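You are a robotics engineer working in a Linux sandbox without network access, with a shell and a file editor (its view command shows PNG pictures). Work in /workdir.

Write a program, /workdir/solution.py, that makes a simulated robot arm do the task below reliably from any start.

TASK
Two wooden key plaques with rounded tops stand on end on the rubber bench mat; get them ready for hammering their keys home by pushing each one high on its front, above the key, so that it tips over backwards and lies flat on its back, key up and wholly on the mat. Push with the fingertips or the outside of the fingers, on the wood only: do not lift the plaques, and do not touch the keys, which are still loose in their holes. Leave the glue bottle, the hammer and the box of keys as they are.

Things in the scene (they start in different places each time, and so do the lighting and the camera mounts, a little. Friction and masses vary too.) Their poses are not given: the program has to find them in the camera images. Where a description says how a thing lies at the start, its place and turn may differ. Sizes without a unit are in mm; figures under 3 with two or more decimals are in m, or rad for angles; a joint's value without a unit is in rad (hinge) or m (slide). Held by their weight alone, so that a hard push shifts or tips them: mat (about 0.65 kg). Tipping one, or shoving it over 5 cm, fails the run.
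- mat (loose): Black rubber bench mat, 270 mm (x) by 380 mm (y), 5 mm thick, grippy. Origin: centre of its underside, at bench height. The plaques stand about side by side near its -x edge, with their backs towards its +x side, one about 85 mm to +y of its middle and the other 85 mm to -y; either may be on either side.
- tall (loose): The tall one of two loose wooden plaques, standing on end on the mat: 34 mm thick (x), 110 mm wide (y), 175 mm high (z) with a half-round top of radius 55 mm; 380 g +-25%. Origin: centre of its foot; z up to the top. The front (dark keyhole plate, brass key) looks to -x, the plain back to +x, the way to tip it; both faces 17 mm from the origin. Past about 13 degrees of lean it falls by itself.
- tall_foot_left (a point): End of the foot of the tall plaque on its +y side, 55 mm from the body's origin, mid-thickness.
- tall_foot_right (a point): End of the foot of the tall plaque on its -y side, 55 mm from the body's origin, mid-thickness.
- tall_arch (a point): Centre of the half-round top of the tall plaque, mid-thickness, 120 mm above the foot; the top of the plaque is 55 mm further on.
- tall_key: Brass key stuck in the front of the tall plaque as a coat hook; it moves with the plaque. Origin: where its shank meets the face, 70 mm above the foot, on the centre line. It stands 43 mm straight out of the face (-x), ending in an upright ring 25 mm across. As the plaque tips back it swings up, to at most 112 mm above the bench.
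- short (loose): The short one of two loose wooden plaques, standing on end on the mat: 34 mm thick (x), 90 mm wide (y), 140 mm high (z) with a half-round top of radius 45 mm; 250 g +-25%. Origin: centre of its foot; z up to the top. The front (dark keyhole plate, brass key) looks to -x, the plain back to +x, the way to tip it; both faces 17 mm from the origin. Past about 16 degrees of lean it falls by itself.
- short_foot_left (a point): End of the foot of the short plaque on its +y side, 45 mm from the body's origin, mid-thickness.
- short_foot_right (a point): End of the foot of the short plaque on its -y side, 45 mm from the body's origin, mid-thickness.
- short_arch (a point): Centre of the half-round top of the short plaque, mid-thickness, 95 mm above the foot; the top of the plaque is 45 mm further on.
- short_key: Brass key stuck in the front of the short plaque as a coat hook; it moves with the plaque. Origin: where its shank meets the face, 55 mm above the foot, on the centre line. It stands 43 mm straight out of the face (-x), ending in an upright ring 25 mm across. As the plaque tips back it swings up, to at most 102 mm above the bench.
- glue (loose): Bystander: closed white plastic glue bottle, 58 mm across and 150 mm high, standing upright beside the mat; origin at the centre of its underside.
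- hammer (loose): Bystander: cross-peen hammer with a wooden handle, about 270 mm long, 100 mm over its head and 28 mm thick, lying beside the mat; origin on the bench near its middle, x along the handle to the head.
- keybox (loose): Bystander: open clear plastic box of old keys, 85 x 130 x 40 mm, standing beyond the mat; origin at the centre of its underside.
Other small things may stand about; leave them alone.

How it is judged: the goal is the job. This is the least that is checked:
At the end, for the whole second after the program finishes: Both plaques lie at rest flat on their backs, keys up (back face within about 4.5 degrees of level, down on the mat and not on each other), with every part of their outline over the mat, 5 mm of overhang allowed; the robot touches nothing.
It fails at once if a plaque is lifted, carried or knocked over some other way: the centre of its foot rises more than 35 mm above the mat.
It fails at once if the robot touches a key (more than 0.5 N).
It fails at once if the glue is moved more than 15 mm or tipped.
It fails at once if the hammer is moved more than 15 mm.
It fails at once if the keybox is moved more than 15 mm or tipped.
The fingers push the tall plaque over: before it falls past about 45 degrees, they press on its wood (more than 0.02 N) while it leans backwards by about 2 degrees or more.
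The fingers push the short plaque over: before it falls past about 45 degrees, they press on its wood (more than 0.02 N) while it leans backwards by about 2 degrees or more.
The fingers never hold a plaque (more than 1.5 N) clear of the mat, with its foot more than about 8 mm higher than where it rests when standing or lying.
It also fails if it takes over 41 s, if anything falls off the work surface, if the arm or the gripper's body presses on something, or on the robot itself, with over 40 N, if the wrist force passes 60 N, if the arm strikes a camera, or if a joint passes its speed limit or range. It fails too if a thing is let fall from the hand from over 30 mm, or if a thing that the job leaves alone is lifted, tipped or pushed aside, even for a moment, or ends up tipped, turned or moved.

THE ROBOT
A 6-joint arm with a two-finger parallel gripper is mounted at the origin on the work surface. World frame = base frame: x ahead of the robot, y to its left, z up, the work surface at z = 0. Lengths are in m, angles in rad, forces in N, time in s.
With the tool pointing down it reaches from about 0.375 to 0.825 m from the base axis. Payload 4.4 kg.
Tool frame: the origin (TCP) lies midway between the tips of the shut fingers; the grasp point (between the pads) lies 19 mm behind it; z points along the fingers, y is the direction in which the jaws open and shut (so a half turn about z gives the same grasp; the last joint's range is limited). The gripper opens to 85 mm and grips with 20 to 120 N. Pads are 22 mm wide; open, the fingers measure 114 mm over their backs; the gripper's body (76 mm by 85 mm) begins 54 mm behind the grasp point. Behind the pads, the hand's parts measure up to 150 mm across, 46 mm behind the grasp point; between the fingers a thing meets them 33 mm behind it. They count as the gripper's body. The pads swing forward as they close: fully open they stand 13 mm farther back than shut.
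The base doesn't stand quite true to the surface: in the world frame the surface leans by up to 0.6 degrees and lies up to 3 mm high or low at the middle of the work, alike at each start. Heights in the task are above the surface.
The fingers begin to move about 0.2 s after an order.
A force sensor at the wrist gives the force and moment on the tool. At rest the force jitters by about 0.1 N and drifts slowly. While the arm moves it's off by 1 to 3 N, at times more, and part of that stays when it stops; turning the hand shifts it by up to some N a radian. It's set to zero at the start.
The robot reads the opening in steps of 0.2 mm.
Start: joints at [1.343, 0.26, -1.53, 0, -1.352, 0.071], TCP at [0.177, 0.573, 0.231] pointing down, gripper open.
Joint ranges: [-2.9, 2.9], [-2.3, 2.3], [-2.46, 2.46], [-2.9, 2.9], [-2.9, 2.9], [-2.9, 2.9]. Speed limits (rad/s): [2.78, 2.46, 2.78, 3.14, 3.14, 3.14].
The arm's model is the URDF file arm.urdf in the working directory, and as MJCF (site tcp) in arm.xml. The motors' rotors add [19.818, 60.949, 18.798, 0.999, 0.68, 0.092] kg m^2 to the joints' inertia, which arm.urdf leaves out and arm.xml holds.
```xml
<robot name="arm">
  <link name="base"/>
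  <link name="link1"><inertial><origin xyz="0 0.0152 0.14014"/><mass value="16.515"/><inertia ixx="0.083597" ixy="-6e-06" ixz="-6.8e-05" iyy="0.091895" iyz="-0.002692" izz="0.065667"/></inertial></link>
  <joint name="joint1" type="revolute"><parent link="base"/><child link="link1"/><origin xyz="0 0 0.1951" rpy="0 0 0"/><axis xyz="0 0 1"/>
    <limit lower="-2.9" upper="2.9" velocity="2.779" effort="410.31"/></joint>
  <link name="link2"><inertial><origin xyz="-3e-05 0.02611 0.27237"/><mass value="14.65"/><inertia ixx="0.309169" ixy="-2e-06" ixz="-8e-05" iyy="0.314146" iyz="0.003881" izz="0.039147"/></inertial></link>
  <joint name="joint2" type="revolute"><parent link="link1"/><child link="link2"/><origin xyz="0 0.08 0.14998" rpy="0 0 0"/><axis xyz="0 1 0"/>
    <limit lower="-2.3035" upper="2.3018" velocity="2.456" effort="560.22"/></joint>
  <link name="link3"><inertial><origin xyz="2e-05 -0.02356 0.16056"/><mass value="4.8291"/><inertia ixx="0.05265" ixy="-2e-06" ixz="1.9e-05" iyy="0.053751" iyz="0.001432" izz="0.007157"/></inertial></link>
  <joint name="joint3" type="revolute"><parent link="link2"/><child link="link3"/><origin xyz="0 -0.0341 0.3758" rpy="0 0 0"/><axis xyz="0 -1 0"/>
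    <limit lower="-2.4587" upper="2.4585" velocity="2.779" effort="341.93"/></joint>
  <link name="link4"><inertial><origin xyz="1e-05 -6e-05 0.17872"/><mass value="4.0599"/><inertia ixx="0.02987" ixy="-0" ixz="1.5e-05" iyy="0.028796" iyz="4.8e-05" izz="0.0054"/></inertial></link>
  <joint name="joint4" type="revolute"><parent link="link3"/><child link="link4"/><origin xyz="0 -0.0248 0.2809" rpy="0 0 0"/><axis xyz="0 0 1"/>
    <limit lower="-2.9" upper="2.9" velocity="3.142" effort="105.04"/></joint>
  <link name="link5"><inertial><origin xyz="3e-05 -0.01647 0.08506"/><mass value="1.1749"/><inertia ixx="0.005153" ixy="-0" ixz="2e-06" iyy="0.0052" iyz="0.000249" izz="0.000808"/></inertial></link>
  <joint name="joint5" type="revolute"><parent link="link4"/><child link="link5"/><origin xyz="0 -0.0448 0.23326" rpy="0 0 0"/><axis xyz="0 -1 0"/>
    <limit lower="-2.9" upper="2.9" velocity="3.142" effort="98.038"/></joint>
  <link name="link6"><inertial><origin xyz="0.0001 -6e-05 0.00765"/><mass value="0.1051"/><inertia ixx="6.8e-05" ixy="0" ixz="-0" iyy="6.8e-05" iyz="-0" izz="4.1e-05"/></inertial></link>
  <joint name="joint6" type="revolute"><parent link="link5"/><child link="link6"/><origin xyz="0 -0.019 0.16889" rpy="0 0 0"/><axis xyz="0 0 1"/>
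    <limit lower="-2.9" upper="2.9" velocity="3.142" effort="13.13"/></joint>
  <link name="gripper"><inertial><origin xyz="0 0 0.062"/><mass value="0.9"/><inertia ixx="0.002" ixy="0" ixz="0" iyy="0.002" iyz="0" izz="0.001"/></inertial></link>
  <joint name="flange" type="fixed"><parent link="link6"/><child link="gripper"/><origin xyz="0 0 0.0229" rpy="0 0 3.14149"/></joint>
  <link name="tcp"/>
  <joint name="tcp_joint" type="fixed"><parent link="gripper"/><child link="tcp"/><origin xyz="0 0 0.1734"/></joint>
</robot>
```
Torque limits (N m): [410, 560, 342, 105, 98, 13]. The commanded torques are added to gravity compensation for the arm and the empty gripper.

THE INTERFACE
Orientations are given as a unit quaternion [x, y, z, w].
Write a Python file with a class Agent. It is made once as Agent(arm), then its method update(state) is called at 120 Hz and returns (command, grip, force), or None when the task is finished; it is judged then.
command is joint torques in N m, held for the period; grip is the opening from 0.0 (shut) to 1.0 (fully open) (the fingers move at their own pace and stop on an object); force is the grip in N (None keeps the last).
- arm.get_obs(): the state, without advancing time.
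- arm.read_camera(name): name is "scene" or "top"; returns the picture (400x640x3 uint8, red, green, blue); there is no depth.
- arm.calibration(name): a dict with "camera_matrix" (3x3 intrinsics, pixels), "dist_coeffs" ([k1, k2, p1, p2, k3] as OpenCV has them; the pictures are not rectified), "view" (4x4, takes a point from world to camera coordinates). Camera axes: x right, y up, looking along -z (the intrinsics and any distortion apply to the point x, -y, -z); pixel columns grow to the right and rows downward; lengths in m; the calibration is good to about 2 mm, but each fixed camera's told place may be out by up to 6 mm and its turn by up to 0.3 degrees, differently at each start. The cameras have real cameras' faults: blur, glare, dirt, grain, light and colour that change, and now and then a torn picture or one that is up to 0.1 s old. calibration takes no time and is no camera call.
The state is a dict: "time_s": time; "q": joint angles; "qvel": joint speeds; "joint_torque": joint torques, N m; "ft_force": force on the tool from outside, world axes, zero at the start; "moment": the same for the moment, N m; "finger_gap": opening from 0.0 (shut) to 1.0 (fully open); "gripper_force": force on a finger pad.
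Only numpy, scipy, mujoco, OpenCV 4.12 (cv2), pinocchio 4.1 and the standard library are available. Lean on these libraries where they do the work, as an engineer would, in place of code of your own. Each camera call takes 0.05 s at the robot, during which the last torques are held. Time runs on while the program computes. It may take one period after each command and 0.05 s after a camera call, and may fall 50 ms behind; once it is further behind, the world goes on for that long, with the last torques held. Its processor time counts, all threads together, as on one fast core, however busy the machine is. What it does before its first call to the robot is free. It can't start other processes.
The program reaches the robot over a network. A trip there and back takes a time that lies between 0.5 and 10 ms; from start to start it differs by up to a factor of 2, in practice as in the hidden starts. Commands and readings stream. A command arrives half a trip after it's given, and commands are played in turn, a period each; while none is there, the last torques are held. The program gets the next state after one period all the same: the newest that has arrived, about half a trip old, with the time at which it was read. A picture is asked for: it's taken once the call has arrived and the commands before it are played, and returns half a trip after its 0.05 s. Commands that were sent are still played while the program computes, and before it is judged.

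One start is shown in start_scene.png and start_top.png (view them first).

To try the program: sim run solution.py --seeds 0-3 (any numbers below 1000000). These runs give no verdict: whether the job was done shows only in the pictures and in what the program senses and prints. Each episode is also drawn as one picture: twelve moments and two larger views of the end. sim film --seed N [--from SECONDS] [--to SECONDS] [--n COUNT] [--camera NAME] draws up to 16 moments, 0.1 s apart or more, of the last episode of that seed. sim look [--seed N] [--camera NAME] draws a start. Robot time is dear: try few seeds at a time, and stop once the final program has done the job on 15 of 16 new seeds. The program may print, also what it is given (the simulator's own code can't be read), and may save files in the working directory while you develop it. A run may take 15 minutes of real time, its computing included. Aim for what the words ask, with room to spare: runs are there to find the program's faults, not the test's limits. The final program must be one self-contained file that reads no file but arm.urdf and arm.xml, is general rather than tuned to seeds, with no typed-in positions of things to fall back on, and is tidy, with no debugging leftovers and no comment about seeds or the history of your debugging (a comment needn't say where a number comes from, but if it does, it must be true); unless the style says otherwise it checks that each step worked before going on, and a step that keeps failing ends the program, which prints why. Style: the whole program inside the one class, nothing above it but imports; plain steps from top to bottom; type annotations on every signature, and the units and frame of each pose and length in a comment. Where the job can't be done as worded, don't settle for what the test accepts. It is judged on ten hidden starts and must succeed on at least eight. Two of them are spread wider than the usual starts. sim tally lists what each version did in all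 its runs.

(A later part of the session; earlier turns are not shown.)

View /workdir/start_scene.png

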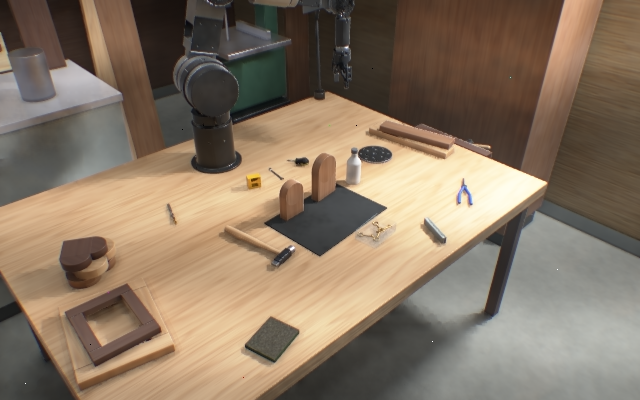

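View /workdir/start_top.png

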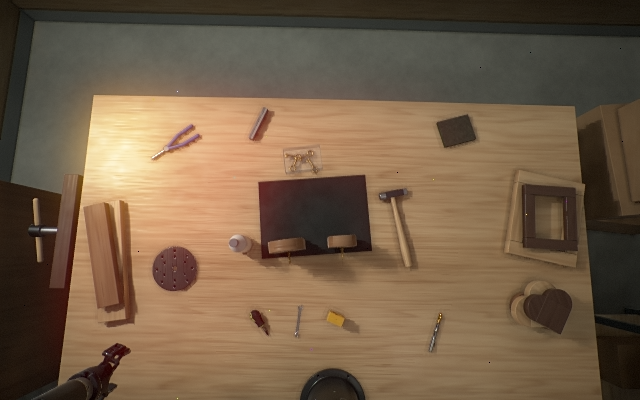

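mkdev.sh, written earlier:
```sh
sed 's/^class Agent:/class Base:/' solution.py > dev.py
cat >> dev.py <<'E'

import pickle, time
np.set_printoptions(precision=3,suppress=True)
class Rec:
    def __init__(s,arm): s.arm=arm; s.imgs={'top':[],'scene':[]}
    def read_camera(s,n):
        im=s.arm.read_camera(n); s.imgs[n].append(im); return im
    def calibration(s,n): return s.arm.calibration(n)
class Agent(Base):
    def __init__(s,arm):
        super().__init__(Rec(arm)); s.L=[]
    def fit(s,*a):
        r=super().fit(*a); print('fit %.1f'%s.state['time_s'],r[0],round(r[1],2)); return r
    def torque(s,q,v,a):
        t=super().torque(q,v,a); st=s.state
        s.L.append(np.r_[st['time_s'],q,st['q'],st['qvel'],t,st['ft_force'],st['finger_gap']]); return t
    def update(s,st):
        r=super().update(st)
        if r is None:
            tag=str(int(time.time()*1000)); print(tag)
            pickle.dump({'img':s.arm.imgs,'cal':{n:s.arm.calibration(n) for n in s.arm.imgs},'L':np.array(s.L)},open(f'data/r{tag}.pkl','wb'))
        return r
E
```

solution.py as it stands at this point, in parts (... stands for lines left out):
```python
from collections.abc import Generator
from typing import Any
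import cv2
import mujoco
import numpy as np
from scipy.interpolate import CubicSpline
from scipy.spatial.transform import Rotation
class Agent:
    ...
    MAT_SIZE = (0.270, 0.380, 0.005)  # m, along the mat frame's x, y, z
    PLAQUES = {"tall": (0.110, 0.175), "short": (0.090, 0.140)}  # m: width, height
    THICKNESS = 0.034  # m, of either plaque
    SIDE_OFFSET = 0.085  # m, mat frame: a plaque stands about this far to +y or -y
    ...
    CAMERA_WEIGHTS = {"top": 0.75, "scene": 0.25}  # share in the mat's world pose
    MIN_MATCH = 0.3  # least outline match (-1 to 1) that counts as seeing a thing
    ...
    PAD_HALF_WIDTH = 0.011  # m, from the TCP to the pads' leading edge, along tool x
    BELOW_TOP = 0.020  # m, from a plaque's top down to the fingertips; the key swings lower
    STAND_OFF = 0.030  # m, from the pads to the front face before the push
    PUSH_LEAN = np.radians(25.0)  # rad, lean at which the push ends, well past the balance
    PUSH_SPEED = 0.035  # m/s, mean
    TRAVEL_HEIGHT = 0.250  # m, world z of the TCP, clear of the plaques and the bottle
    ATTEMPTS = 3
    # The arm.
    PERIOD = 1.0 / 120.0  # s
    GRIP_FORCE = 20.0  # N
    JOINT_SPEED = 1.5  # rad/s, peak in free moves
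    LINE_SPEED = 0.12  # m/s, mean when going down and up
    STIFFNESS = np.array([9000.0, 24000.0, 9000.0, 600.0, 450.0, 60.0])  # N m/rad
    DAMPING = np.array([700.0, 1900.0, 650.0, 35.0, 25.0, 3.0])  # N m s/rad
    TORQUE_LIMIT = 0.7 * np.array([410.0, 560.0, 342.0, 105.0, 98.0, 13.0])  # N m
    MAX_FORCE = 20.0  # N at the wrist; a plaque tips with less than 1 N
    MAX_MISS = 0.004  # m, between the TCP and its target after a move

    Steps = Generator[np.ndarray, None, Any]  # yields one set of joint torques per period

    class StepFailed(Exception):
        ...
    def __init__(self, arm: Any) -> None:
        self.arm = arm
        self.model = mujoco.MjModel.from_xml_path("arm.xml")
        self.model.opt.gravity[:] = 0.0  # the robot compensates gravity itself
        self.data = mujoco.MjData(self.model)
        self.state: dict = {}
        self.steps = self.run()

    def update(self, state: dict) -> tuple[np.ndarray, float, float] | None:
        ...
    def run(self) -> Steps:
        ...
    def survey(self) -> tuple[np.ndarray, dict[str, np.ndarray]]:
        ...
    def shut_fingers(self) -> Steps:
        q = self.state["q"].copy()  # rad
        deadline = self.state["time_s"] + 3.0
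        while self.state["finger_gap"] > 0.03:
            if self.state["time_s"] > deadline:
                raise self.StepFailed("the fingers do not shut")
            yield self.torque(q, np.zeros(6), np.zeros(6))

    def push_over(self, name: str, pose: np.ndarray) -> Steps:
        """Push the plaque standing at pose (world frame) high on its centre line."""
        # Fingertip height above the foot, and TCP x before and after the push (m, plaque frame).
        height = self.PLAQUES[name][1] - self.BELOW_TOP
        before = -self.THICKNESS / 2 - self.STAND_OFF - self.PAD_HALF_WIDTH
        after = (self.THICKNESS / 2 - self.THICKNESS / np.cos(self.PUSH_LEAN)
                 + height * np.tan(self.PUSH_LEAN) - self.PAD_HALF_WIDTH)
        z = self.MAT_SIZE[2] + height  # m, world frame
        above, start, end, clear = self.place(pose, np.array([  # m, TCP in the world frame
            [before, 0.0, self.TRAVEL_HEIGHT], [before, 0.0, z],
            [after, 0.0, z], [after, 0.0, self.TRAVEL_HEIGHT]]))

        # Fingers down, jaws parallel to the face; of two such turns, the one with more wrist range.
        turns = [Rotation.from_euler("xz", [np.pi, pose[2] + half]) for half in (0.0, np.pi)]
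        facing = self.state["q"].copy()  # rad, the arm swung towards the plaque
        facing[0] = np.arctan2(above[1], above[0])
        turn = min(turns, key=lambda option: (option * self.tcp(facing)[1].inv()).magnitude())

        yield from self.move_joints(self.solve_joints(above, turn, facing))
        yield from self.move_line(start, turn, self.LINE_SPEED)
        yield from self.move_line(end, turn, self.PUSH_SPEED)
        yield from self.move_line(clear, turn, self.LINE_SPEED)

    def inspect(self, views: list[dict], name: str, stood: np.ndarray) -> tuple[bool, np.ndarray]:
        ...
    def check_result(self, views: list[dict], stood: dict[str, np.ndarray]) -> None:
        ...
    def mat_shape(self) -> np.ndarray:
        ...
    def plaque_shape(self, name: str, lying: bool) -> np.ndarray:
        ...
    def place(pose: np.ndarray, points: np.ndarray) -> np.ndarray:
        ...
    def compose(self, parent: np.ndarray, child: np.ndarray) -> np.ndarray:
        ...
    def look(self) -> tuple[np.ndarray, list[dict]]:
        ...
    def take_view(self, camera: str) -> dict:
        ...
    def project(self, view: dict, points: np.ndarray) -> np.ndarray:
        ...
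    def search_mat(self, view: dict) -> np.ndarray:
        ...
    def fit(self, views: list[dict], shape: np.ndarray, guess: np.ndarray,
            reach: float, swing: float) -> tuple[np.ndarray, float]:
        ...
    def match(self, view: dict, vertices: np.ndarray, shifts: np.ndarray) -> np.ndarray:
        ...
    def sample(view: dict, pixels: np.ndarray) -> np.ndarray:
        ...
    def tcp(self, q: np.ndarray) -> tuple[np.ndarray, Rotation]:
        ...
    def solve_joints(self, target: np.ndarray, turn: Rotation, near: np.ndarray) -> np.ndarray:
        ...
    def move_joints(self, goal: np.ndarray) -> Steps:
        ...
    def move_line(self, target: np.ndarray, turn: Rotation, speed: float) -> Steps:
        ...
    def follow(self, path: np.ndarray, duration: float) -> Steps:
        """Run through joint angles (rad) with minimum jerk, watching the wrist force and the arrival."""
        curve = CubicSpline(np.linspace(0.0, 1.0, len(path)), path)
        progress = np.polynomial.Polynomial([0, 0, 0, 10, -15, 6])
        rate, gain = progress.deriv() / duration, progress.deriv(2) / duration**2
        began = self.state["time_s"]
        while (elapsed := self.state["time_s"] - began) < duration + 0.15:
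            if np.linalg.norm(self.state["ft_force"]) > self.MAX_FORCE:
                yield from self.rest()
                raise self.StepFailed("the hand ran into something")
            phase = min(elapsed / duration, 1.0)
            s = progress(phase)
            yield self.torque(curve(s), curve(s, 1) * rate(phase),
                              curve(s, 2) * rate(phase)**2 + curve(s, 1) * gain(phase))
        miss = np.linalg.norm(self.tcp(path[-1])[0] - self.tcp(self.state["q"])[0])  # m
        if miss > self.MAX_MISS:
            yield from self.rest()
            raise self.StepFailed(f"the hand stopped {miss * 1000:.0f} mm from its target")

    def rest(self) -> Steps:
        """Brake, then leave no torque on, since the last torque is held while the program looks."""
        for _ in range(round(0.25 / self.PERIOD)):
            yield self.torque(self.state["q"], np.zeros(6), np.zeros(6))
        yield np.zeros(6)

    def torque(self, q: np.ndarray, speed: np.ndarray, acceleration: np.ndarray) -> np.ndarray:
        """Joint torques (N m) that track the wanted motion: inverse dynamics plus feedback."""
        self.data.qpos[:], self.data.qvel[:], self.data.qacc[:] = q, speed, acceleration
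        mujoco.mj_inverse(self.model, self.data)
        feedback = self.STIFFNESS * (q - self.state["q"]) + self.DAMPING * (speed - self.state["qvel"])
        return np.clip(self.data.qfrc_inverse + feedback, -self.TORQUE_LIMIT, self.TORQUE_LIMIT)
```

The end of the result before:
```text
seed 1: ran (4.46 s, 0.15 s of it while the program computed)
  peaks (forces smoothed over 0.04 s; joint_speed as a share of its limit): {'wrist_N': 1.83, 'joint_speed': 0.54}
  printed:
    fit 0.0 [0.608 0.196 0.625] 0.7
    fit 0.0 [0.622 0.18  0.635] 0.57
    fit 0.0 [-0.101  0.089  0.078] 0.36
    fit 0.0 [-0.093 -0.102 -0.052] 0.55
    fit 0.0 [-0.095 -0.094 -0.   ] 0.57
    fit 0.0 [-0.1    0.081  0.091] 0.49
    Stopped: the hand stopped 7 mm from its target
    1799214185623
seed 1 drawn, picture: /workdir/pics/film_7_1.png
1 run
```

```bash
cd /workdir; cat > lg.py <<'E'
import pickle,glob,sys,numpy as np
from solution import Agent
np.set_printoptions(precision=2,suppress=True,linewidth=200)
a=Agent(None)
L=pickle.load(open(sorted(glob.glob('data/r*.pkl'))[-1],'rb'))['L']
for r in L[::int(sys.argv[1])]:
    p=a.tcp(r[7:13])[0]
    print('%.2f'%r[0],'e',(r[1:7]-r[7:13])*1e3,'tcp',(p*1e3).round(),(a.tcp(r[1:7])[0]-p)*1e3,'t',r[19:25].round(1),'f',r[25:28].round(1),r[28].round(2))
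E
python lg.py 10
```

```text
0.00 e [0. 0. 0. 0. 0. 0.] tcp [177. 573. 231.] [0. 0. 0.] t [ 0.1 -0.3  0.4  0.  -0.  -0. ] f [0. 0. 0.] 1.0
0.54 e [ 0.01 -0.   -0.   -0.02  0.02 -0.  ] tcp [177. 573. 231.] [0.01 0.01 0.  ] t [-0.1  0.2 -0.3 -0.   0.   0. ] f [0.1 0.2 0. ] 1.0
0.62 e [-0.01  0.01 -0.01 -0.01  0.   -0.01] tcp [177. 573. 231.] [ 0.01 -0.01 -0.01] t [-0.3  1.6 -0.5 -0.   0.  -0. ] f [ 0.2  0.1 -0.2] 1.0
0.71 e [-0.    0.03 -0.01  0.    0.01  0.  ] tcp [177. 573. 231.] [-0.   -0.   -0.02] t [-0.4  1.8 -0.4 -0.   0.  -0. ] f [-0.1  0.  -0.1] 0.94
0.79 e [ 0.03 -0.01 -0.   -0.03  0.02  0.01] tcp [177. 573. 231.] [-0.01  0.01  0.01] t [ 0.7 -0.3 -0.1 -0.   0.   0. ] f [-0.1  0.2 -0. ] 0.8
0.88 e [ 0.02 -0.02  0.01 -0.03 -0.01  0.01] tcp [177. 573. 231.] [-0.    0.    0.02] t [ 0.2 -1.  -0.1 -0.  -0.   0. ] f [-0.2 -0.1 -0. ] 0.66
0.96 e [ 0.01  0.01 -0.01  0.01  0.02  0.02] tcp [177. 573. 231.] [-0.01  0.   -0.01] t [ 0.2  0.2 -0.2  0.   0.   0. ] f [-0.1  0.2  0. ] 0.51
1.04 e [ 0.01  0.02 -0.   -0.04  0.03  0.02] tcp [177. 573. 231.] [ 0.01  0.01 -0.01] t [ 0.2  0.9  0.4 -0.   0.  -0. ] f [-0.1 -0.2 -0.1] 0.36
1.12 e [ 0.01 -0.01 -0.   -0.   -0.    0.02] tcp [177. 573. 231.] [-0.  0.  0.] t [ 0.5  0.8 -0.3 -0.  -0.   0. ] f [ 0.1  0.1 -0.1] 0.2
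1.21 e [-0.   -0.01 -0.   -0.02  0.03  0.02] tcp [177. 573. 231.] [0.01 0.01 0.01] t [-0.  -0.3 -0.1 -0.   0.  -0. ] f [ 0.1 -0.  -0.3] 0.05
1.29 e [-0.79 -0.14 -0.12 -0.01 -0.02 -0.46] tcp [177. 573. 231.] [ 0.45 -0.19  0.02] t [-50.  -23.5  -7.3  -0.3  -0.1  -0.1] f [-0.8  0.4  0.5] 0.0
1.38 e [-2.3  -1.01 -1.17 -0.02 -0.12 -4.71] tcp [181. 572. 231.] [ 1.2  -0.89  0.02] t [-79.  -60.6 -29.8  -0.5  -0.2  -0.6] f [-0.9  1.1  0.2] 0.0
1.46 e [ -2.88  -1.49  -2.73  -0.02  -0.46 -12.04] tcp [194. 567. 232.] [ 1.3  -1.82 -0.48] t [-92.9 -64.5 -38.1  -0.6  -0.5  -1. ] f [-1.   2.2 -0.8] 0.0
1.54 e [ -3.33  -1.59  -3.16  -0.04  -1.04 -13.11] tcp [218. 556. 233.] [ 1.35 -2.36 -0.64] t [-102.   -64.   -36.9   -0.6   -0.9   -0.9] f [-1.7  1.3  0.3] 0.0
1.62 e [ -3.77  -1.64  -3.24  -0.04  -1.88 -13.15] tcp [253. 539. 234.] [ 1.3  -2.87 -0.66] t [-102.9  -65.2  -36.5   -0.5   -1.4   -0.9] f [-2.2  2.6 -1.2] 0.0
1.71 e [ -4.23  -1.68  -3.37  -0.05  -3.   -13.55] tcp [296. 513. 236.] [ 1.08 -3.52 -0.7 ] t [-97.7 -63.  -36.9  -0.4  -2.1  -0.9] f [-2.   0.9 -1.1] 0.0
1.79 e [ -4.75  -1.74  -3.45  -0.02  -4.33 -13.99] tcp [344. 476. 238.] [ 0.66 -4.21 -0.72] t [-87.9 -59.8 -36.8  -0.3  -2.8  -0.9] f [-2.4  3.1  0.9] 0.0
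1.88 e [ -5.03  -1.77  -3.49  -0.05  -5.84 -14.27] tcp [393. 430. 240.] [-0.07 -4.81 -0.73] t [-72.  -54.6 -35.   -0.1  -3.6  -0.9] f [0.4 2.7 2.6] 0.0
1.96 e [ -5.26  -1.76  -3.55  -0.02  -7.46 -14.38] tcp [439. 375. 242.] [-1.04 -5.28 -0.79] t [-54.6 -48.4 -34.2   0.1  -4.3  -0.9] f [ 0.8  1.2 -0.5] 0.0
2.04 e [ -5.46  -1.78  -3.55  -0.03  -9.08 -14.5 ] tcp [479. 315. 244.] [-2.11 -5.54 -0.8 ] t [-36.2 -41.3 -32.1   0.2  -5.   -0.9] f [-0.   0.7  0.6] 0.0
2.12 e [ -5.41  -1.77  -3.56  -0.05 -10.7  -14.38] tcp [509. 252. 245.] [-3.3  -5.51 -0.83] t [-16.4 -32.7 -30.    0.4  -5.6  -0.8] f [-0.   2.   0.3] 0.0
2.21 e [ -5.2   -1.75  -3.52  -0.03 -12.09 -14.17] tcp [529. 192. 247.] [-4.39 -5.17 -0.83] t [  2.3 -26.3 -27.6   0.5  -6.1  -0.8] f [ 2.1  1.4 -0.9] 0.0
2.29 e [ -5.    -1.74  -3.47  -0.03 -13.37 -13.93] tcp [541. 139. 248.] [-5.32 -4.73 -0.83] t [ 16.1 -21.9 -25.4   0.6  -6.4  -0.7] f [ 2.2 -0.7  1.3] 0.0
2.38 e [ -4.58  -1.67  -3.38  -0.03 -14.39 -13.5 ] tcp [547.  95. 249.] [-6.05 -4.14 -0.83] t [ 28.7 -15.9 -23.3   0.6  -6.7  -0.7] f [ 0.  -1.   1.2] 0.0
2.46 e [ -4.08  -1.62  -3.29  -0.05 -15.14 -13.05] tcp [550.  63. 250.] [-6.54 -3.55 -0.82] t [ 33.1 -14.7 -22.5   0.5  -6.9  -0.6] f [-0.6 -1.9 -0.1] 0.0
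2.54 e [ -3.62  -1.57  -3.18  -0.05 -15.58 -12.66] tcp [550.  42. 251.] [-6.8  -3.06 -0.8 ] t [ 30.4 -15.  -21.6   0.5  -7.   -0.6] f [-0.9 -1.   0.2] 0.0
2.62 e [ -3.16  -1.52  -3.1   -0.05 -15.86 -12.28] tcp [550.  32. 251.] [-6.94 -2.69 -0.79] t [ 17.7 -20.3 -23.1   0.3  -7.1  -0.6] f [-0.7 -0.7  0.5] 0.0
2.71 e [ -2.74  -1.51  -3.04  -0.05 -15.91 -11.97] tcp [550.  29. 251.] [-6.95 -2.42 -0.76] t [ -6.  -30.5 -25.5   0.1  -7.1  -0.7] f [-0.8 -0.7  0.2] 0.0
2.79 e [ -2.5   -1.46  -2.98  -0.08 -15.92 -11.84] tcp [550.  28. 251.] [-6.94 -2.3  -0.76] t [-20.5 -36.1 -26.9  -0.   -7.2  -0.7] f [-0.8  0.1 -0.1] 0.0
2.88 e [ -2.29  -1.46  -2.96  -0.08 -15.92 -11.8 ] tcp [550.  28. 251.] [-6.94 -2.18 -0.75] t [-19.3 -35.5 -26.6  -0.1  -7.2  -0.7] f [-0.9  0.2 -0.2] 0.0
2.96 e [0. 0. 0. 0. 0. 0.] tcp [550.  28. 251.] [0. 0. 0.] t [-0.  -0.   0.2 -0.  -0.   0. ] f [-1.1  0.1 -0. ] 0.0
3.04 e [0. 0. 0. 0. 0. 0.] tcp [550.  28. 251.] [0. 0. 0.] t [0.1 0.1 0.3 0.  0.  0. ] f [-1.   0.1 -0.3] 0.0
3.12 e [0. 0. 0. 0. 0. 0.] tcp [550.  28. 251.] [0. 0. 0.] t [-0.1  0.4 -0.2 -0.  -0.   0. ] f [-1.   0.1 -0. ] 0.0
```

```bash
cd /workdir; python - <<'E'
s=open('solution.py').read()
s=s.replace('''    TORQUE_LIMIT =''','''    FRICTION = np.array([18.0, 30.0, 23.0, 7.0, 7.0, 0.65])  # N m, dry friction to make up for
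    INTEGRAL_RATE = 5.0  # 1/s, times the stiffness
    TORQUE_LIMIT =''')
s=s.replace('''        self.state: dict = {}
''','''        self.state: dict = {}
        self.integral = np.zeros(6)  # N m
''')
s=s.replace('''        feedback = self.STIFFNESS * (q - self.state["q"]) + self.DAMPING * (speed - self.state["qvel"])
        return np.clip(self.data.qfrc_inverse + feedback, -self.TORQUE_LIMIT, self.TORQUE_LIMIT)
''','''        feedforward = self.data.qfrc_inverse + self.FRICTION * np.tanh(speed / 0.005)
        spring = self.STIFFNESS * (q - self.state["q"])
        self.integral = np.clip(self.integral + self.INTEGRAL_RATE * self.PERIOD * spring,
                                -1.5 * self.FRICTION, 1.5 * self.FRICTION)
        feedback = spring + self.integral + self.DAMPING * (speed - self.state["qvel"])
        return np.clip(feedforward + feedback, -self.TORQUE_LIMIT, self.TORQUE_LIMIT)
''')
s=s.replace('''while the program looks."""
''','''while the program looks."""
        self.integral = np.zeros(6)
''')
open('solution.py','w').write(s)
E
sh mkdev.sh; sim run dev.py --seeds 1; python lg.py 24
```

```text
seed 1: ran (19.27 s, 0.42 s of it while the program computed)
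  peaks (forces smoothed over 0.04 s; joint_speed as a share of its limit): {'wrist_N': 8.16, 'joint_speed': 1.01}
  printed:
    fit 0.0 [0.608 0.196 0.625] 0.7
    fit 0.0 [0.622 0.18  0.635] 0.57
    fit 0.0 [-0.101  0.089  0.078] 0.36
    fit 0.0 [-0.093 -0.102 -0.052] 0.55
    fit 0.0 [-0.095 -0.094 -0.   ] 0.57
    fit 0.0 [-0.1    0.081  0.091] 0.49
    fit 9.6 [0.608 0.196 0.625] 0.71
    fit 9.6 [0.622 0.181 0.632] 0.66
    fit 9.6 [-0.094 -0.092 -0.039] 0.73
    fit 9.6 [-0.075 -0.09  -0.029] 0.45
    fit 17.5 [0.608 0.196 0.625] 0.71
    fit 17.5 [0.623 0.182 0.625] 0.68
    fit 17.5 [-0.092  0.086  0.014] 0.68
    fit 17.5 [-0.076  0.08   0.1  ] 0.37
    fit 17.5 [-0.094 -0.092 -0.039] 0.72
    fit 17.5 [-0.073 -0.093 -0.048] 0.43
    The tall plaque lies 38 mm inside the mat's edge.
    fit 17.5 [-0.092  0.086  0.014] 0.68
    fit 17.5 [-0.076  0.08   0.1  ] 0.37
    The short plaque lies 42 mm inside the mat's edge.
    Done: both plaques lie on their backs on the mat.
    1799214237648
seed 1 drawn, picture: /workdir/pics/film_8_1.png
1 run
0.00 e [0. 0. 0. 0. 0. 0.] tcp [177. 573. 231.] [0. 0. 0.] t [ 0.1 -0.3  0.4  0.  -0.  -0. ] f [0. 0. 0.] 1.0
0.66 e [-0.    0.01 -0.    0.01  0.    0.01] tcp [177. 573. 231.] [-0.   -0.   -0.01] t [ 0.4 -1.4  0.  -0.   0.   0. ] f [ 0.1 -0.  -0.1] 1.0
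0.86 e [ 0.   -0.   -0.01 -0.02 -0.03  0.01] tcp [177. 573. 231.] [ 0.   -0.02 -0.  ] t [0.4 0.8 0.1 0.  0.  0. ] f [-0.1 -0.  -0. ] 0.69
1.06 e [ 0.02 -0.01 -0.01 -0.03  0.02  0.02] tcp [177. 573. 231.] [0. 0. 0.] t [ 0.3  1.6 -0.1 -0.   0.   0. ] f [ 0.1 -0.1 -0. ] 0.33
1.26 e [-0.11 -0.01 -0.   -0.02 -0.02 -0.08] tcp [177. 573. 231.] [ 0.07 -0.03  0.  ] t [-38.  -15.9  -7.7  -0.2  -0.2  -0.6] f [-0.2  0.3 -0. ] 0.0
1.46 e [-0.62 -0.2  -0.37 -0.02 -0.46 -0.72] tcp [195. 566. 231.] [ 0.28 -0.43 -0.06] t [-92.3 -61.1 -34.8  -0.6  -6.   -0.9] f [-1.   2.1 -0.8] 0.0
1.66 e [-0.98 -0.1  -0.24 -0.03  0.03 -0.92] tcp [270. 527. 234.] [ 0.49 -0.36 -0.06] t [-101.9  -63.   -37.4   -0.7   -6.7   -0.9] f [-1.9  3.5 -1.1] 0.0
1.86 e [-0.99 -0.1  -0.18 -0.03  1.11 -0.83] tcp [383. 436. 238.] [ 0.64 -0.12 -0.03] t [-75.5 -56.  -36.2  -0.4  -7.   -0.9] f [-0.1  2.5  4.2] 0.0
2.06 e [-0.5  -0.04 -0.08 -0.03  0.2  -0.34] tcp [483. 297. 243.] [ 0.19 -0.23 -0.01] t [-30.6 -39.9 -31.5   0.   -6.9  -0.8] f [-0.8  0.6  0.3] 0.0
2.26 e [-0.02  0.02  0.08 -0.03  0.04  0.3 ] tcp [532. 154. 247.] [ 0.05 -0.    0.03] t [ 12.  -23.7 -25.9   0.3  -6.7  -0.7] f [ 2.5  0.  -0. ] 0.0
2.46 e [ 0.78  0.11  0.18 -0.05 -0.52  0.83] tcp [543.  59. 249.] [-0.16  0.39  0.03] t [ 33.6 -14.6 -22.4   0.3  -6.3  -0.6] f [-0.6 -1.9 -0. ] 0.0
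2.66 e [ 1.09  0.11  0.19 -0.06 -1.28  0.89] tcp [543.  27. 250.] [-0.41  0.52  0.04] t [ 10.  -21.9 -22.5   0.1  -1.9  -0.7] f [-0.7 -1.1  0.5] 0.0
2.86 e [ 0.97  0.02  0.07 -0.1  -1.31  0.73] tcp [543.  26. 250.] [-0.46  0.43  0.03] t [ 2.7 -6.9 -4.2 -0.3 -1.2 -0. ] f [-0.9  0.2 -0.5] 0.0
3.06 e [ 0.07  0.48 -0.11  0.    0.99 -0.01] tcp [543.  26. 245.] [ 0.26  0.07 -0.31] t [  1.5  73.8 -51.9  -0.7   7.9  -0.1] f [-0.8 -0.5  0.6] 0.0
3.26 e [ 0.44  0.2  -0.34 -0.09  1.03  0.16] tcp [543.  26. 214.] [ 0.17  0.23 -0.27] t [ 10.2  63.1 -37.1  -0.2   7.8   0.2] f [-0.2  0.4 -0.2] 0.0
3.46 e [ 0.81  0.08 -0.04 -0.08  0.17  0.57] tcp [543.  26. 175.] [ 0.01  0.42 -0.06] t [ 18.1   4.4 -14.1  -0.5   6.3   0.2] f [-0.8 -0.3 -0.1] 0.0
3.66 e [ 0.95 -0.04  0.39 -0.09 -1.04  0.71] tcp [543.  26. 160.] [-0.17  0.47  0.21] t [ 20.5   9.7 -17.1  -0.4   6.    0.1] f [-0.9 -0.3 -0.8] 0.0
3.86 e [-0.05  0.01 -0.01  0.04 -0.01 -0.01] tcp [543.  26. 160.] [-0.01 -0.01 -0.01] t [16.2 10.6 -5.2 -0.4 -0.4  0. ] f [-0.8  0.2 -0.2] 0.0
4.06 e [-0.5   0.11  0.81 -0.   -0.11  0.3 ] tcp [543.  26. 159.] [ 0.4  -0.22  0.33] t [22.  41.7 32.9 -0.4 -2.8  0.5] f [-0.8  0.2 -0.2] 0.0
4.26 e [-1.09 -0.2   0.38  0.   -0.8   1.84] tcp [545.  28. 160.] [-0.01 -0.6   0.29] t [21.1 45.9 30.8 -0.5 -6.7  0.8] f [-0.7 -0.6  0.1] 0.0
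4.46 e [-0.23  0.03  0.09 -0.02  1.78 -0.78] tcp [548.  30. 160.] [ 0.7  -0.04  0.03] t [22.9 48.  32.4 -0.6 -6.1  0.7] f [-1.1 -0.5  0.2] 0.0
4.66 e [ 0.01  0.03  0.13 -0.05  1.33 -0.1 ] tcp [554.  34. 160.] [0.55 0.06 0.05] t [22.5 47.2 33.4 -0.6 -6.5  0.7] f [-0.4 -0.5 -0.3] 0.0
4.86 e [ 0.01  0.03  0.13 -0.08  0.28 -0.03] tcp [563.  40. 160.] [0.17 0.   0.05] t [21.9 45.3 33.4 -0.5 -6.5  0.7] f [-0.5  0.   0.2] 0.0
5.06 e [ 0.01  0.09  0.09 -0.05  0.28 -0.02] tcp [572.  47. 160.] [ 0.14  0.01 -0.  ] t [21.6 46.9 33.1 -0.5 -6.4  0.7] f [-1.8 -0.3  0.5] 0.0
5.26 e [-0.01  0.    0.05 -0.06 -0.07 -0.01] tcp [583.  55. 160.] [ 0.01 -0.02  0.02] t [21.  40.5 32.4 -0.5 -6.5  0.7] f [-1.   0.3 -0.6] 0.0
5.46 e [-0.03 -0.05  0.02 -0.09 -0.11 -0.01] tcp [593.  63. 160.] [-0.01 -0.05  0.04] t [21.5 37.  31.4 -0.7 -6.5  0.7] f [-0.7 -0.2 -0.1] 0.0
5.66 e [-0.02 -0.   -0.06 -0.08 -0.04 -0.01] tcp [603.  70. 160.] [-0.04 -0.05 -0.02] t [20.4 33.7 28.5 -0.7 -6.5  0.7] f [-0.6 -0.1 -0. ] 0.0
5.86 e [-0.02 -0.01 -0.09 -0.08  0.   -0.06] tcp [611.  75. 160.] [-0.04 -0.05 -0.03] t [19.7 31.5 26.3 -0.7 -6.5  0.7] f [-0.7 -0.3 -0. ] 0.0
6.06 e [-0.03 -0.03 -0.12 -0.07 -0.01 -0.06] tcp [617.  80. 160.] [-0.05 -0.05 -0.03] t [20.1 29.1 25.6 -0.7 -6.5  0.7] f [-0.3 -0.4  0.3] 0.0
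6.26 e [ 0.01 -0.06 -0.12 -0.06 -0.11  0.09] tcp [621.  83. 160.] [-0.09 -0.03 -0.02] t [19.7 28.4 25.1 -0.8 -6.4  0.7] f [-0.9  0.3  0.1] 0.0
6.46 e [ 0.29 -0.03 -0.12 -0.07 -1.19  0.97] tcp [623.  84. 160.] [-0.5   0.06 -0.04] t [19.4 29.8 24.2 -0.8 -4.5  0.5] f [-1.  0. -0.] 0.0
6.66 e [ 0.51  0.23  0.19 -0.09 -1.43  1.23] tcp [623.  84. 160.] [-0.49  0.19 -0.05] t [12.7 14.4  7.5 -0.9 -1.1  0.2] f [-0.7 -0.1 -0.1] 0.0
6.86 e [-0.04 -0.05  0.03  0.01 -0.12  0.04] tcp [623.  84. 160.] [-0.02 -0.03  0.04] t [ 11.5 -31.7  36.6  -0.9  -8.5   0.3] f [-0.6  0.1  0. ] 0.0
7.06 e [ 0.11 -0.63 -0.   -0.06  1.43  0.67] tcp [623.  84. 173.] [0.61 0.17 0.39] t [ 18.4 -78.3  47.9  -1.6  -8.    0.8] f [-0.6 -0.4 -1.1] 0.0
7.26 e [ 0.34 -0.15  0.3  -0.09 -0.44  0.99] tcp [623.  84. 212.] [-0.01  0.18  0.25] t [ 22.1 -18.6  34.8  -0.9  -7.2   0.5] f [-0.7 -0.8 -0.2] 0.0
7.46 e [ 0.52  0.05 -0.07 -0.08  0.43  1.21] tcp [623.  84. 244.] [ 0.08  0.32 -0.06] t [24.9 -6.2  8.3 -0.9 -5.9  0.5] f [-0.4 -0.3  1.6] 0.0
7.66 e [ 0.02  0.03 -0.35 -0.12  0.99  1.23] tcp [623.  84. 250.] [ 0.21  0.01 -0.19] t [19.5 -7.7  3.9 -1.1  0.6  0.5] f [-0.9 -0.2  0.2] 0.0
7.86 e [-0.72 -0.09 -0.23  0.01  0.1  -2.83] tcp [622.  86. 250.] [ 0.   -0.45 -0.06] t [ 58.4 -45.3 -25.5  -0.7   4.6   0.8] f [-0.7 -1.2 -0.2] 0.0
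8.06 e [-0.43  0.15 -0.73  0.04 -1.74 -2.21] tcp [615. 124. 250.] [-0.9  -0.51 -0.47] t [106.6 -46.3 -35.4  -0.3   6.2   0.9] f [-1.   0.2  0.1] 0.0
8.26 e [ 0.97  0.02 -0.26  0.   -0.6   0.26] tcp [578. 232. 246.] [-0.53  0.42 -0.15] t [ 99.6 -50.7 -36.   -0.5   6.4   0.9] f [ 0.3 -1.7 -0.1] 0.0
8.46 e [ 0.84 -0.03 -0.17  0.01  0.    0.5 ] tcp [487. 376. 241.] [-0.37  0.36 -0.07] t [ 56.3 -44.  -33.6  -0.9   6.2   0.9] f [ 1.5  0.8 -1. ] 0.0
8.66 e [ 0.29  0.01 -0.01 -0.03 -0.02 -0.  ] tcp [355. 494. 236.] [-0.14  0.09 -0.01] t [  2.9 -32.9 -28.   -1.4   6.2   0.8] f [-2.   2.2 -1.1] 0.0
8.86 e [-0.43 -0.01  0.11 -0.06 -0.11 -0.6 ] tcp [237. 554. 233.] [ 0.26 -0.09  0.06] t [-35.4 -25.8 -23.4  -1.7   6.3   0.7] f [-1.7 -0.5  0.6] 0.0
9.06 e [-1.12  0.06  0.2  -0.04 -0.05 -0.91] tcp [182. 572. 231.] [ 0.67 -0.13  0.07] t [-29.5 -25.6 -23.   -1.6   6.2   0.6] f [-0.5  0.2 -0.5] 0.0
9.26 e [-1.01 -0.08  0.07 -0.03  0.37 -0.72] tcp [176. 573. 231.] [ 0.63 -0.01  0.09] t [ -0.1 -10.2  -4.1  -1.1  -0.1   0. ] f [0.1 0.1 0.3] 0.0
9.46 e [0. 0. 0. 0. 0. 0.] tcp [176. 573. 231.] [0. 0. 0.] t [ 0.2 -1.5  0.1 -0.   0.  -0. ] f [ 0.3  0.  -0.1] 0.0
10.07 e [-238.09  -94.39  -85.55   -0.12   -2.94  -53.35] tcp [181. 567. 229.] [114.3  -86.67  11.77] t [-287.  -392.  -239.4   -0.5   -8.4   -1.6] f [-2.8  5.9  1.8] 0.0
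10.27 e [-191.86  -50.99   -1.56   -0.13    1.97    8.3 ] tcp [309. 416. 222.] [ 77.57 -62.43  25.71] t [-287.   -24.8   32.7    0.    -7.    -0.9] f [0.3 1.7 0. ] 0.0
10.47 e [-2.09  1.89  0.71  0.   -0.55  1.47] tcp [430. 232. 251.] [ 0.45 -0.92 -0.56] t [106.8  60.  -18.2   0.5  -6.6  -0.7] f [ 2.  -4.1  0.6] 0.0
10.67 e [ 0.85  0.14  1.01 -0.03  1.04  1.14] tcp [438. 168. 250.] [0.62 0.73 0.44] t [36.8 32.2 -6.9  0.4 -4.4 -0.6] f [-1.  -1.5  0.1] 0.0
10.87 e [ 0.77  0.13  0.81 -0.07  0.78  0.87] tcp [439. 160. 250.] [0.48 0.59 0.35] t [-2.3 -7.2 -0.1 -0.2  0.9 -0. ] f [-0.6 -0.1 -0. ] 0.0
11.07 e [ 0.    0.32 -0.27 -0.01 -0.84  0.03] tcp [439. 161. 249.] [-0.42 -0.2  -0.29] t [ -5.   55.5 -44.1  -0.2   7.2  -0. ] f [-0.8  0.   0.9] 0.0
11.27 e [ 0.14  0.31 -0.26 -0.06 -0.35  0.24] tcp [439. 161. 233.] [-0.27 -0.08 -0.27] t [  0.   75.5 -47.9  -0.5   8.1   0.1] f [-0.3 -0.1  0.7] 0.0
11.47 e [ 0.35  0.16 -0.36 -0.06  0.79  0.49] tcp [439. 161. 194.] [ 0.02  0.17 -0.24] t [  5.2  66.6 -32.2  -0.2   7.8   0.1] f [ 0.3 -0.4 -0.7] 0.0
11.67 e [ 0.6   0.12  0.05 -0.07  0.12  0.73] tcp [439. 161. 151.] [-0.04  0.26 -0.02] t [ 11.7  17.4 -17.9  -0.4   6.7   0.2] f [-1.5 -1.1 -0.8] 0.0
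11.87 e [ 0.75 -0.06  0.35 -0.08 -0.93  0.87] tcp [439. 161. 128.] [-0.21  0.25  0.2 ] t [ 15.6 -13.3 -16.6  -0.4   5.9   0.1] f [-1.  -0.1 -0.2] 0.0
12.07 e [ 0.75 -0.09  0.29 -0.09 -1.04  0.87] tcp [440. 161. 125.] [-0.27  0.22  0.18] t [21.2  7.9 -2.8 -0.4 -0.7  0.2] f [-0.4 -0.5  0.1] 0.0
12.27 e [0.04 0.17 0.15 0.   0.01 0.04] tcp [440. 161. 125.] [ 0.04  0.04 -0.01] t [22.9 45.8 18.  -0.4 -0.7  0.3] f [-0.5 -0.3  0. ] 0.0
12.47 e [-0.95 -0.18  0.64  0.02 -0.14  0.83] tcp [440. 162. 124.] [ 0.48 -0.26  0.38] t [19.9 46.1 31.1 -0.4 -2.4  0.8] f [-0.7  0.   0.6] 0.0
12.67 e [-0.66 -0.03  0.23 -0.04 -0.6  -1.8 ] tcp [444. 165. 125.] [ 0.05 -0.34  0.12] t [21.9 51.2 33.2 -0.6 -5.   0.7] f [-0.6 -0.1  0.7] 0.0
12.87 e [-0.07  0.07  0.13 -0.05 -1.51 -0.36] tcp [450. 170. 125.] [-0.42 -0.26  0.03] t [22.1 51.4 33.8 -0.6 -7.7  0.7] f [-0.4 -0.2 -0.2] 0.0
13.07 e [ 0.01  0.08  0.15 -0.07  2.74 -0.11] tcp [456. 176. 125.] [0.97 0.46 0.03] t [21.6 47.2 33.9 -0.5 -6.3  0.7] f [-0.7 -0.1  0.2] 0.0
13.27 e [ 0.01  0.05  0.09 -0.05  1.55 -0.08] tcp [466. 184. 125.] [0.55 0.26 0.02] t [20.9 43.2 33.2 -0.5 -6.4  0.7] f [-0.2  0.2  0.4] 0.0
13.47 e [ 0.01  0.01  0.03 -0.08  0.32 -0.01] tcp [476. 193. 125.] [0.13 0.04 0.01] t [21.3 38.1 31.4 -0.6 -6.5  0.7] f [-0.7 -0.8  0.6] 0.0
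13.67 e [-0.01 -0.   -0.05 -0.06 -0.01  0.01] tcp [486. 201. 125.] [-0.01 -0.04 -0.02] t [19.9 31.4 28.5 -0.6 -6.5  0.7] f [ 0.1  0.  -0. ] 0.0
13.87 e [-0.02 -0.01 -0.11 -0.07 -0.03 -0.  ] tcp [493. 208. 125.] [-0.05 -0.07 -0.04] t [19.8 28.2 25.7 -0.6 -6.5  0.7] f [-0.2  0.1 -0.2] 0.0
14.07 e [-0.01 -0.06 -0.13 -0.06 -0.2   0.04] tcp [498. 213. 125.] [-0.11 -0.09 -0.03] t [20.2 25.3 23.8 -0.7 -6.5  0.7] f [-0.7 -0.4  0.4] 0.0
14.27 e [ 0.23 -0.04 -0.16 -0.06 -1.27  0.98] tcp [501. 215. 125.] [-0.52 -0.16 -0.05] t [19.6 27.  24.  -0.7 -5.2  0.6] f [-0.5 -0.2  0.2] 0.0
14.47 e [ 0.58  0.1   0.08 -0.06 -1.62  1.37] tcp [502. 215. 125.] [-0.62  0.01 -0.02] t [14.1 16.5 11.8 -0.7 -1.6  0.3] f [-0.9 -0.1 -0.1] 0.0
14.67 e [ 0.6   0.12  0.11 -0.08 -1.61  1.34] tcp [502. 215. 125.] [-0.6   0.02 -0.01] t [18.7 12.8  5.8 -0.8 -2.   0.3] f [-0.8 -0.2 -0.1] 0.0
14.87 e [ 0.03 -0.57 -0.1  -0.02  2.96  0.29] tcp [501. 215. 131.] [1.01 0.54 0.26] t [ 16.7 -87.   39.9  -1.3  -7.5   0.7] f [-0.9 -0.4 -0.4] 0.0
15.07 e [ 0.19 -0.21  0.21 -0.08 -0.26  0.99] tcp [502. 215. 159.] [0.03 0.1  0.22] t [ 20.6 -59.6  43.5  -1.   -8.    0.6] f [-0.3 -0.2  0.3] 0.0
15.27 e [ 0.39 -0.05  0.29 -0.08 -0.43  1.12] tcp [502. 215. 203.] [-0.07  0.17  0.18] t [ 24.8 -13.5  33.2  -0.9  -7.2   0.6] f [-1.1  1.   0.3] 0.0
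15.47 e [-0.1   0.1  -0.05 -0.09  0.44  1.32] tcp [501. 215. 238.] [ 0.15 -0.02 -0.07] t [19.  -5.9 14.6 -0.8 -6.2  0.6] f [-1.  -0.5  0.5] 0.0
15.67 e [-0.08  0.08 -0.4  -0.1   1.04  1.38] tcp [501. 215. 250.] [ 0.2   0.02 -0.24] t [ 17.4 -17.9  18.   -1.   -6.1   0.6] f [-0.8 -0.2  0.1] 0.0
15.87 e [0. 0. 0. 0. 0. 0.] tcp [501. 215. 250.] [0. 0. 0.] t [17.6 -6.6  5.4 -1.   0.4  0.6] f [-0.7 -0.3 -0.1] 0.0
16.07 e [-0.8   0.45 -0.06  0.04  0.62 -6.48] tcp [496. 232. 250.] [ 0.31 -0.31 -0.28] t [101.1  73.9  37.6  -0.3   7.7   0.8] f [-0.6 -2.4 -1.2] 0.0
16.27 e [ 0.81  0.23  0.2   0.04 -2.28 -0.57] tcp [464. 309. 247.] [-0.86 -0.08 -0.03] t [101.8  69.5  39.   -0.3   6.2   0.9] f [ 1.5  0.8 -0.5] 0.0
16.47 e [ 0.95  0.13  0.26  0.01 -0.44  0.19] tcp [383. 426. 241.] [-0.44  0.33  0.05] t [48.2 42.8 32.4 -0.8  6.2  0.8] f [ 0.2  0.7 -2.4] 0.0
16.67 e [ 0.07  0.02  0.   -0.04 -0.12 -0.14] tcp [272. 522. 236.] [-0.04 -0.03 -0.01] t [-16.6  11.2  23.1  -1.4   6.2   0.7] f [-0.8  0.   0.2] 0.0
16.87 e [-0.85 -0.12 -0.25 -0.04  0.17 -0.67] tcp [193. 566. 232.] [ 0.49 -0.21 -0.05] t [-44.2   1.9  18.9  -1.7   6.1   0.6] f [-1.3  1.  -1. ] 0.0
17.07 e [-1.06 -0.1  -0.23 -0.01  0.83 -0.62] tcp [176. 573. 231.] [ 0.66  0.01 -0.05] t [ 2.9  5.9  4.5 -1.   0.2  0.1] f [0.2 0.  0.1] 0.0
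17.27 e [0. 0. 0. 0. 0. 0.] tcp [176. 573. 231.] [0. 0. 0.] t [ 0.2 -0.  -0.2  0.  -0.  -0. ] f [0.3 0.1 0.1] 0.0
17.47 e [0. 0. 0. 0. 0. 0.] tcp [176. 573. 231.] [0. 0. 0.] t [-0.   0.9  0.1  0.  -0.  -0. ] f [0.2 0.2 0.1] 0.0
```

```bash
cd /workdir; python - <<'E'
s=open('solution.py').read()
s=s.replace('''        began = self.state["time_s"]
        while (elapsed := self.state["time_s"] - began) < duration + 0.15:
''','''        for elapsed in np.arange(0.0, duration + 0.15, self.PERIOD):  # s, one period per command
''')
s=s.replace('''        deadline = self.state["time_s"] + 3.0
        while self.state["finger_gap"] > 0.03:
            if self.state["time_s"] > deadline:
                raise self.StepFailed("the fingers do not shut")
            yield self.torque(q, np.zeros(6), np.zeros(6))
''','''        for _ in range(round(3.0 / self.PERIOD)):
            if self.state["finger_gap"] < 0.03:
                return
            yield self.torque(q, np.zeros(6), np.zeros(6))
        raise self.StepFailed("the fingers do not shut")
''')
s=s.replace('''        # Fingertip height above''','''        yield from self.rest()  # the state is stale after looking

        # Fingertip height above''')
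open('solution.py','w').write(s)
E
sh mkdev.sh; sim run dev.py --seeds 4,5 2>&1 || sim run dev.py --seeds 4-5
```

View /workdir/pics/film_8_1.png

```text
seed 4: ran (21.07 s, 0.33 s of it while the program computed)
  peaks (forces smoothed over 0.04 s; joint_speed as a share of its limit): {'wrist_N': 2.07, 'joint_speed': 0.54}
  printed:
    fit 0.0 [ 0.567 -0.062 -0.593] 0.73
    fit 0.0 [ 0.564 -0.064 -0.599] 0.62
    fit 0.0 [-0.098  0.093 -0.   ] 0.39
    fit 0.0 [-0.092 -0.073 -0.091] 0.54
    fit 0.0 [-0.095 -0.085 -0.104] 0.63
    fit 0.0 [-0.098  0.082  0.026] 0.64
    fit 10.4 [ 0.567 -0.062 -0.593] 0.73
    fit 10.4 [ 0.563 -0.063 -0.606] 0.63
    fit 10.4 [-0.092 -0.086 -0.113] 0.72
    fit 10.4 [-0.069 -0.083 -0.113] 0.29
    fit 19.3 [ 0.567 -0.062 -0.593] 0.73
    fit 19.3 [ 0.562 -0.063 -0.603] 0.65
    fit 19.3 [-0.089  0.084  0.007] 0.72
    fit 19.3 [-0.073  0.082  0.016] 0.35
    fit 19.3 [-0.091 -0.085 -0.123] 0.71
    fit 19.3 [-0.07  -0.082 -0.19 ] 0.29
    The tall plaque lies 36 mm inside the mat's edge.
    fit 19.3 [-0.089  0.084  0.007] 0.72
    fit 19.3 [-0.073  0.082  0.016] 0.35
    The short plaque lies 46 mm inside the mat's edge.
    Done: both plaques lie on their backs on the mat.
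    1799214287211
seed 5: ran (21.27 s, 0.34 s of it while the program computed)
  peaks (forces smoothed over 0.04 s; joint_speed as a share of its limit): {'wrist_N': 2.02, 'joint_speed': 0.54}
  printed:
    fit 0.0 [ 0.688 -0.055 -0.304] 0.72
    fit 0.0 [ 0.692 -0.064 -0.297] 0.62
    fit 0.0 [-0.104  0.084 -0.143] 0.66
    fit 0.0 [-0.105 -0.076 -0.065] 0.66
    fit 0.0 [-0.105 -0.063 -0.052] 0.41
    fit 0.0 [-0.1    0.095 -0.117] 0.46
    fit 9.9 [ 0.688 -0.055 -0.304] 0.72
    fit 9.9 [ 0.69  -0.063 -0.297] 0.66
    fit 9.9 [-0.102  0.086 -0.143] 0.72
    fit 9.9 [-0.088  0.079 -0.143] 0.33
    fit 19.5 [ 0.688 -0.054 -0.304] 0.73
    fit 19.5 [ 0.69  -0.063 -0.304] 0.68
    fit 19.5 [-0.096 -0.075 -0.094] 0.73
    fit 19.5 [-0.078 -0.076 -0.142] 0.32
    fit 19.5 [-0.102  0.083 -0.104] 0.72
    fit 19.5 [-0.087  0.078 -0.094] 0.33
    The tall plaque lies 27 mm inside the mat's edge.
    fit 19.5 [-0.096 -0.075 -0.094] 0.73
    fit 19.5 [-0.078 -0.076 -0.142] 0.32
    The short plaque lies 35 mm inside the mat's edge.
    Done: both plaques lie on their backs on the mat.
    1799214286998
seed 4 drawn, picture: /workdir/pics/film_10_4.png
seed 5 drawn, picture: /workdir/pics/film_10_5.png
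2 run
```

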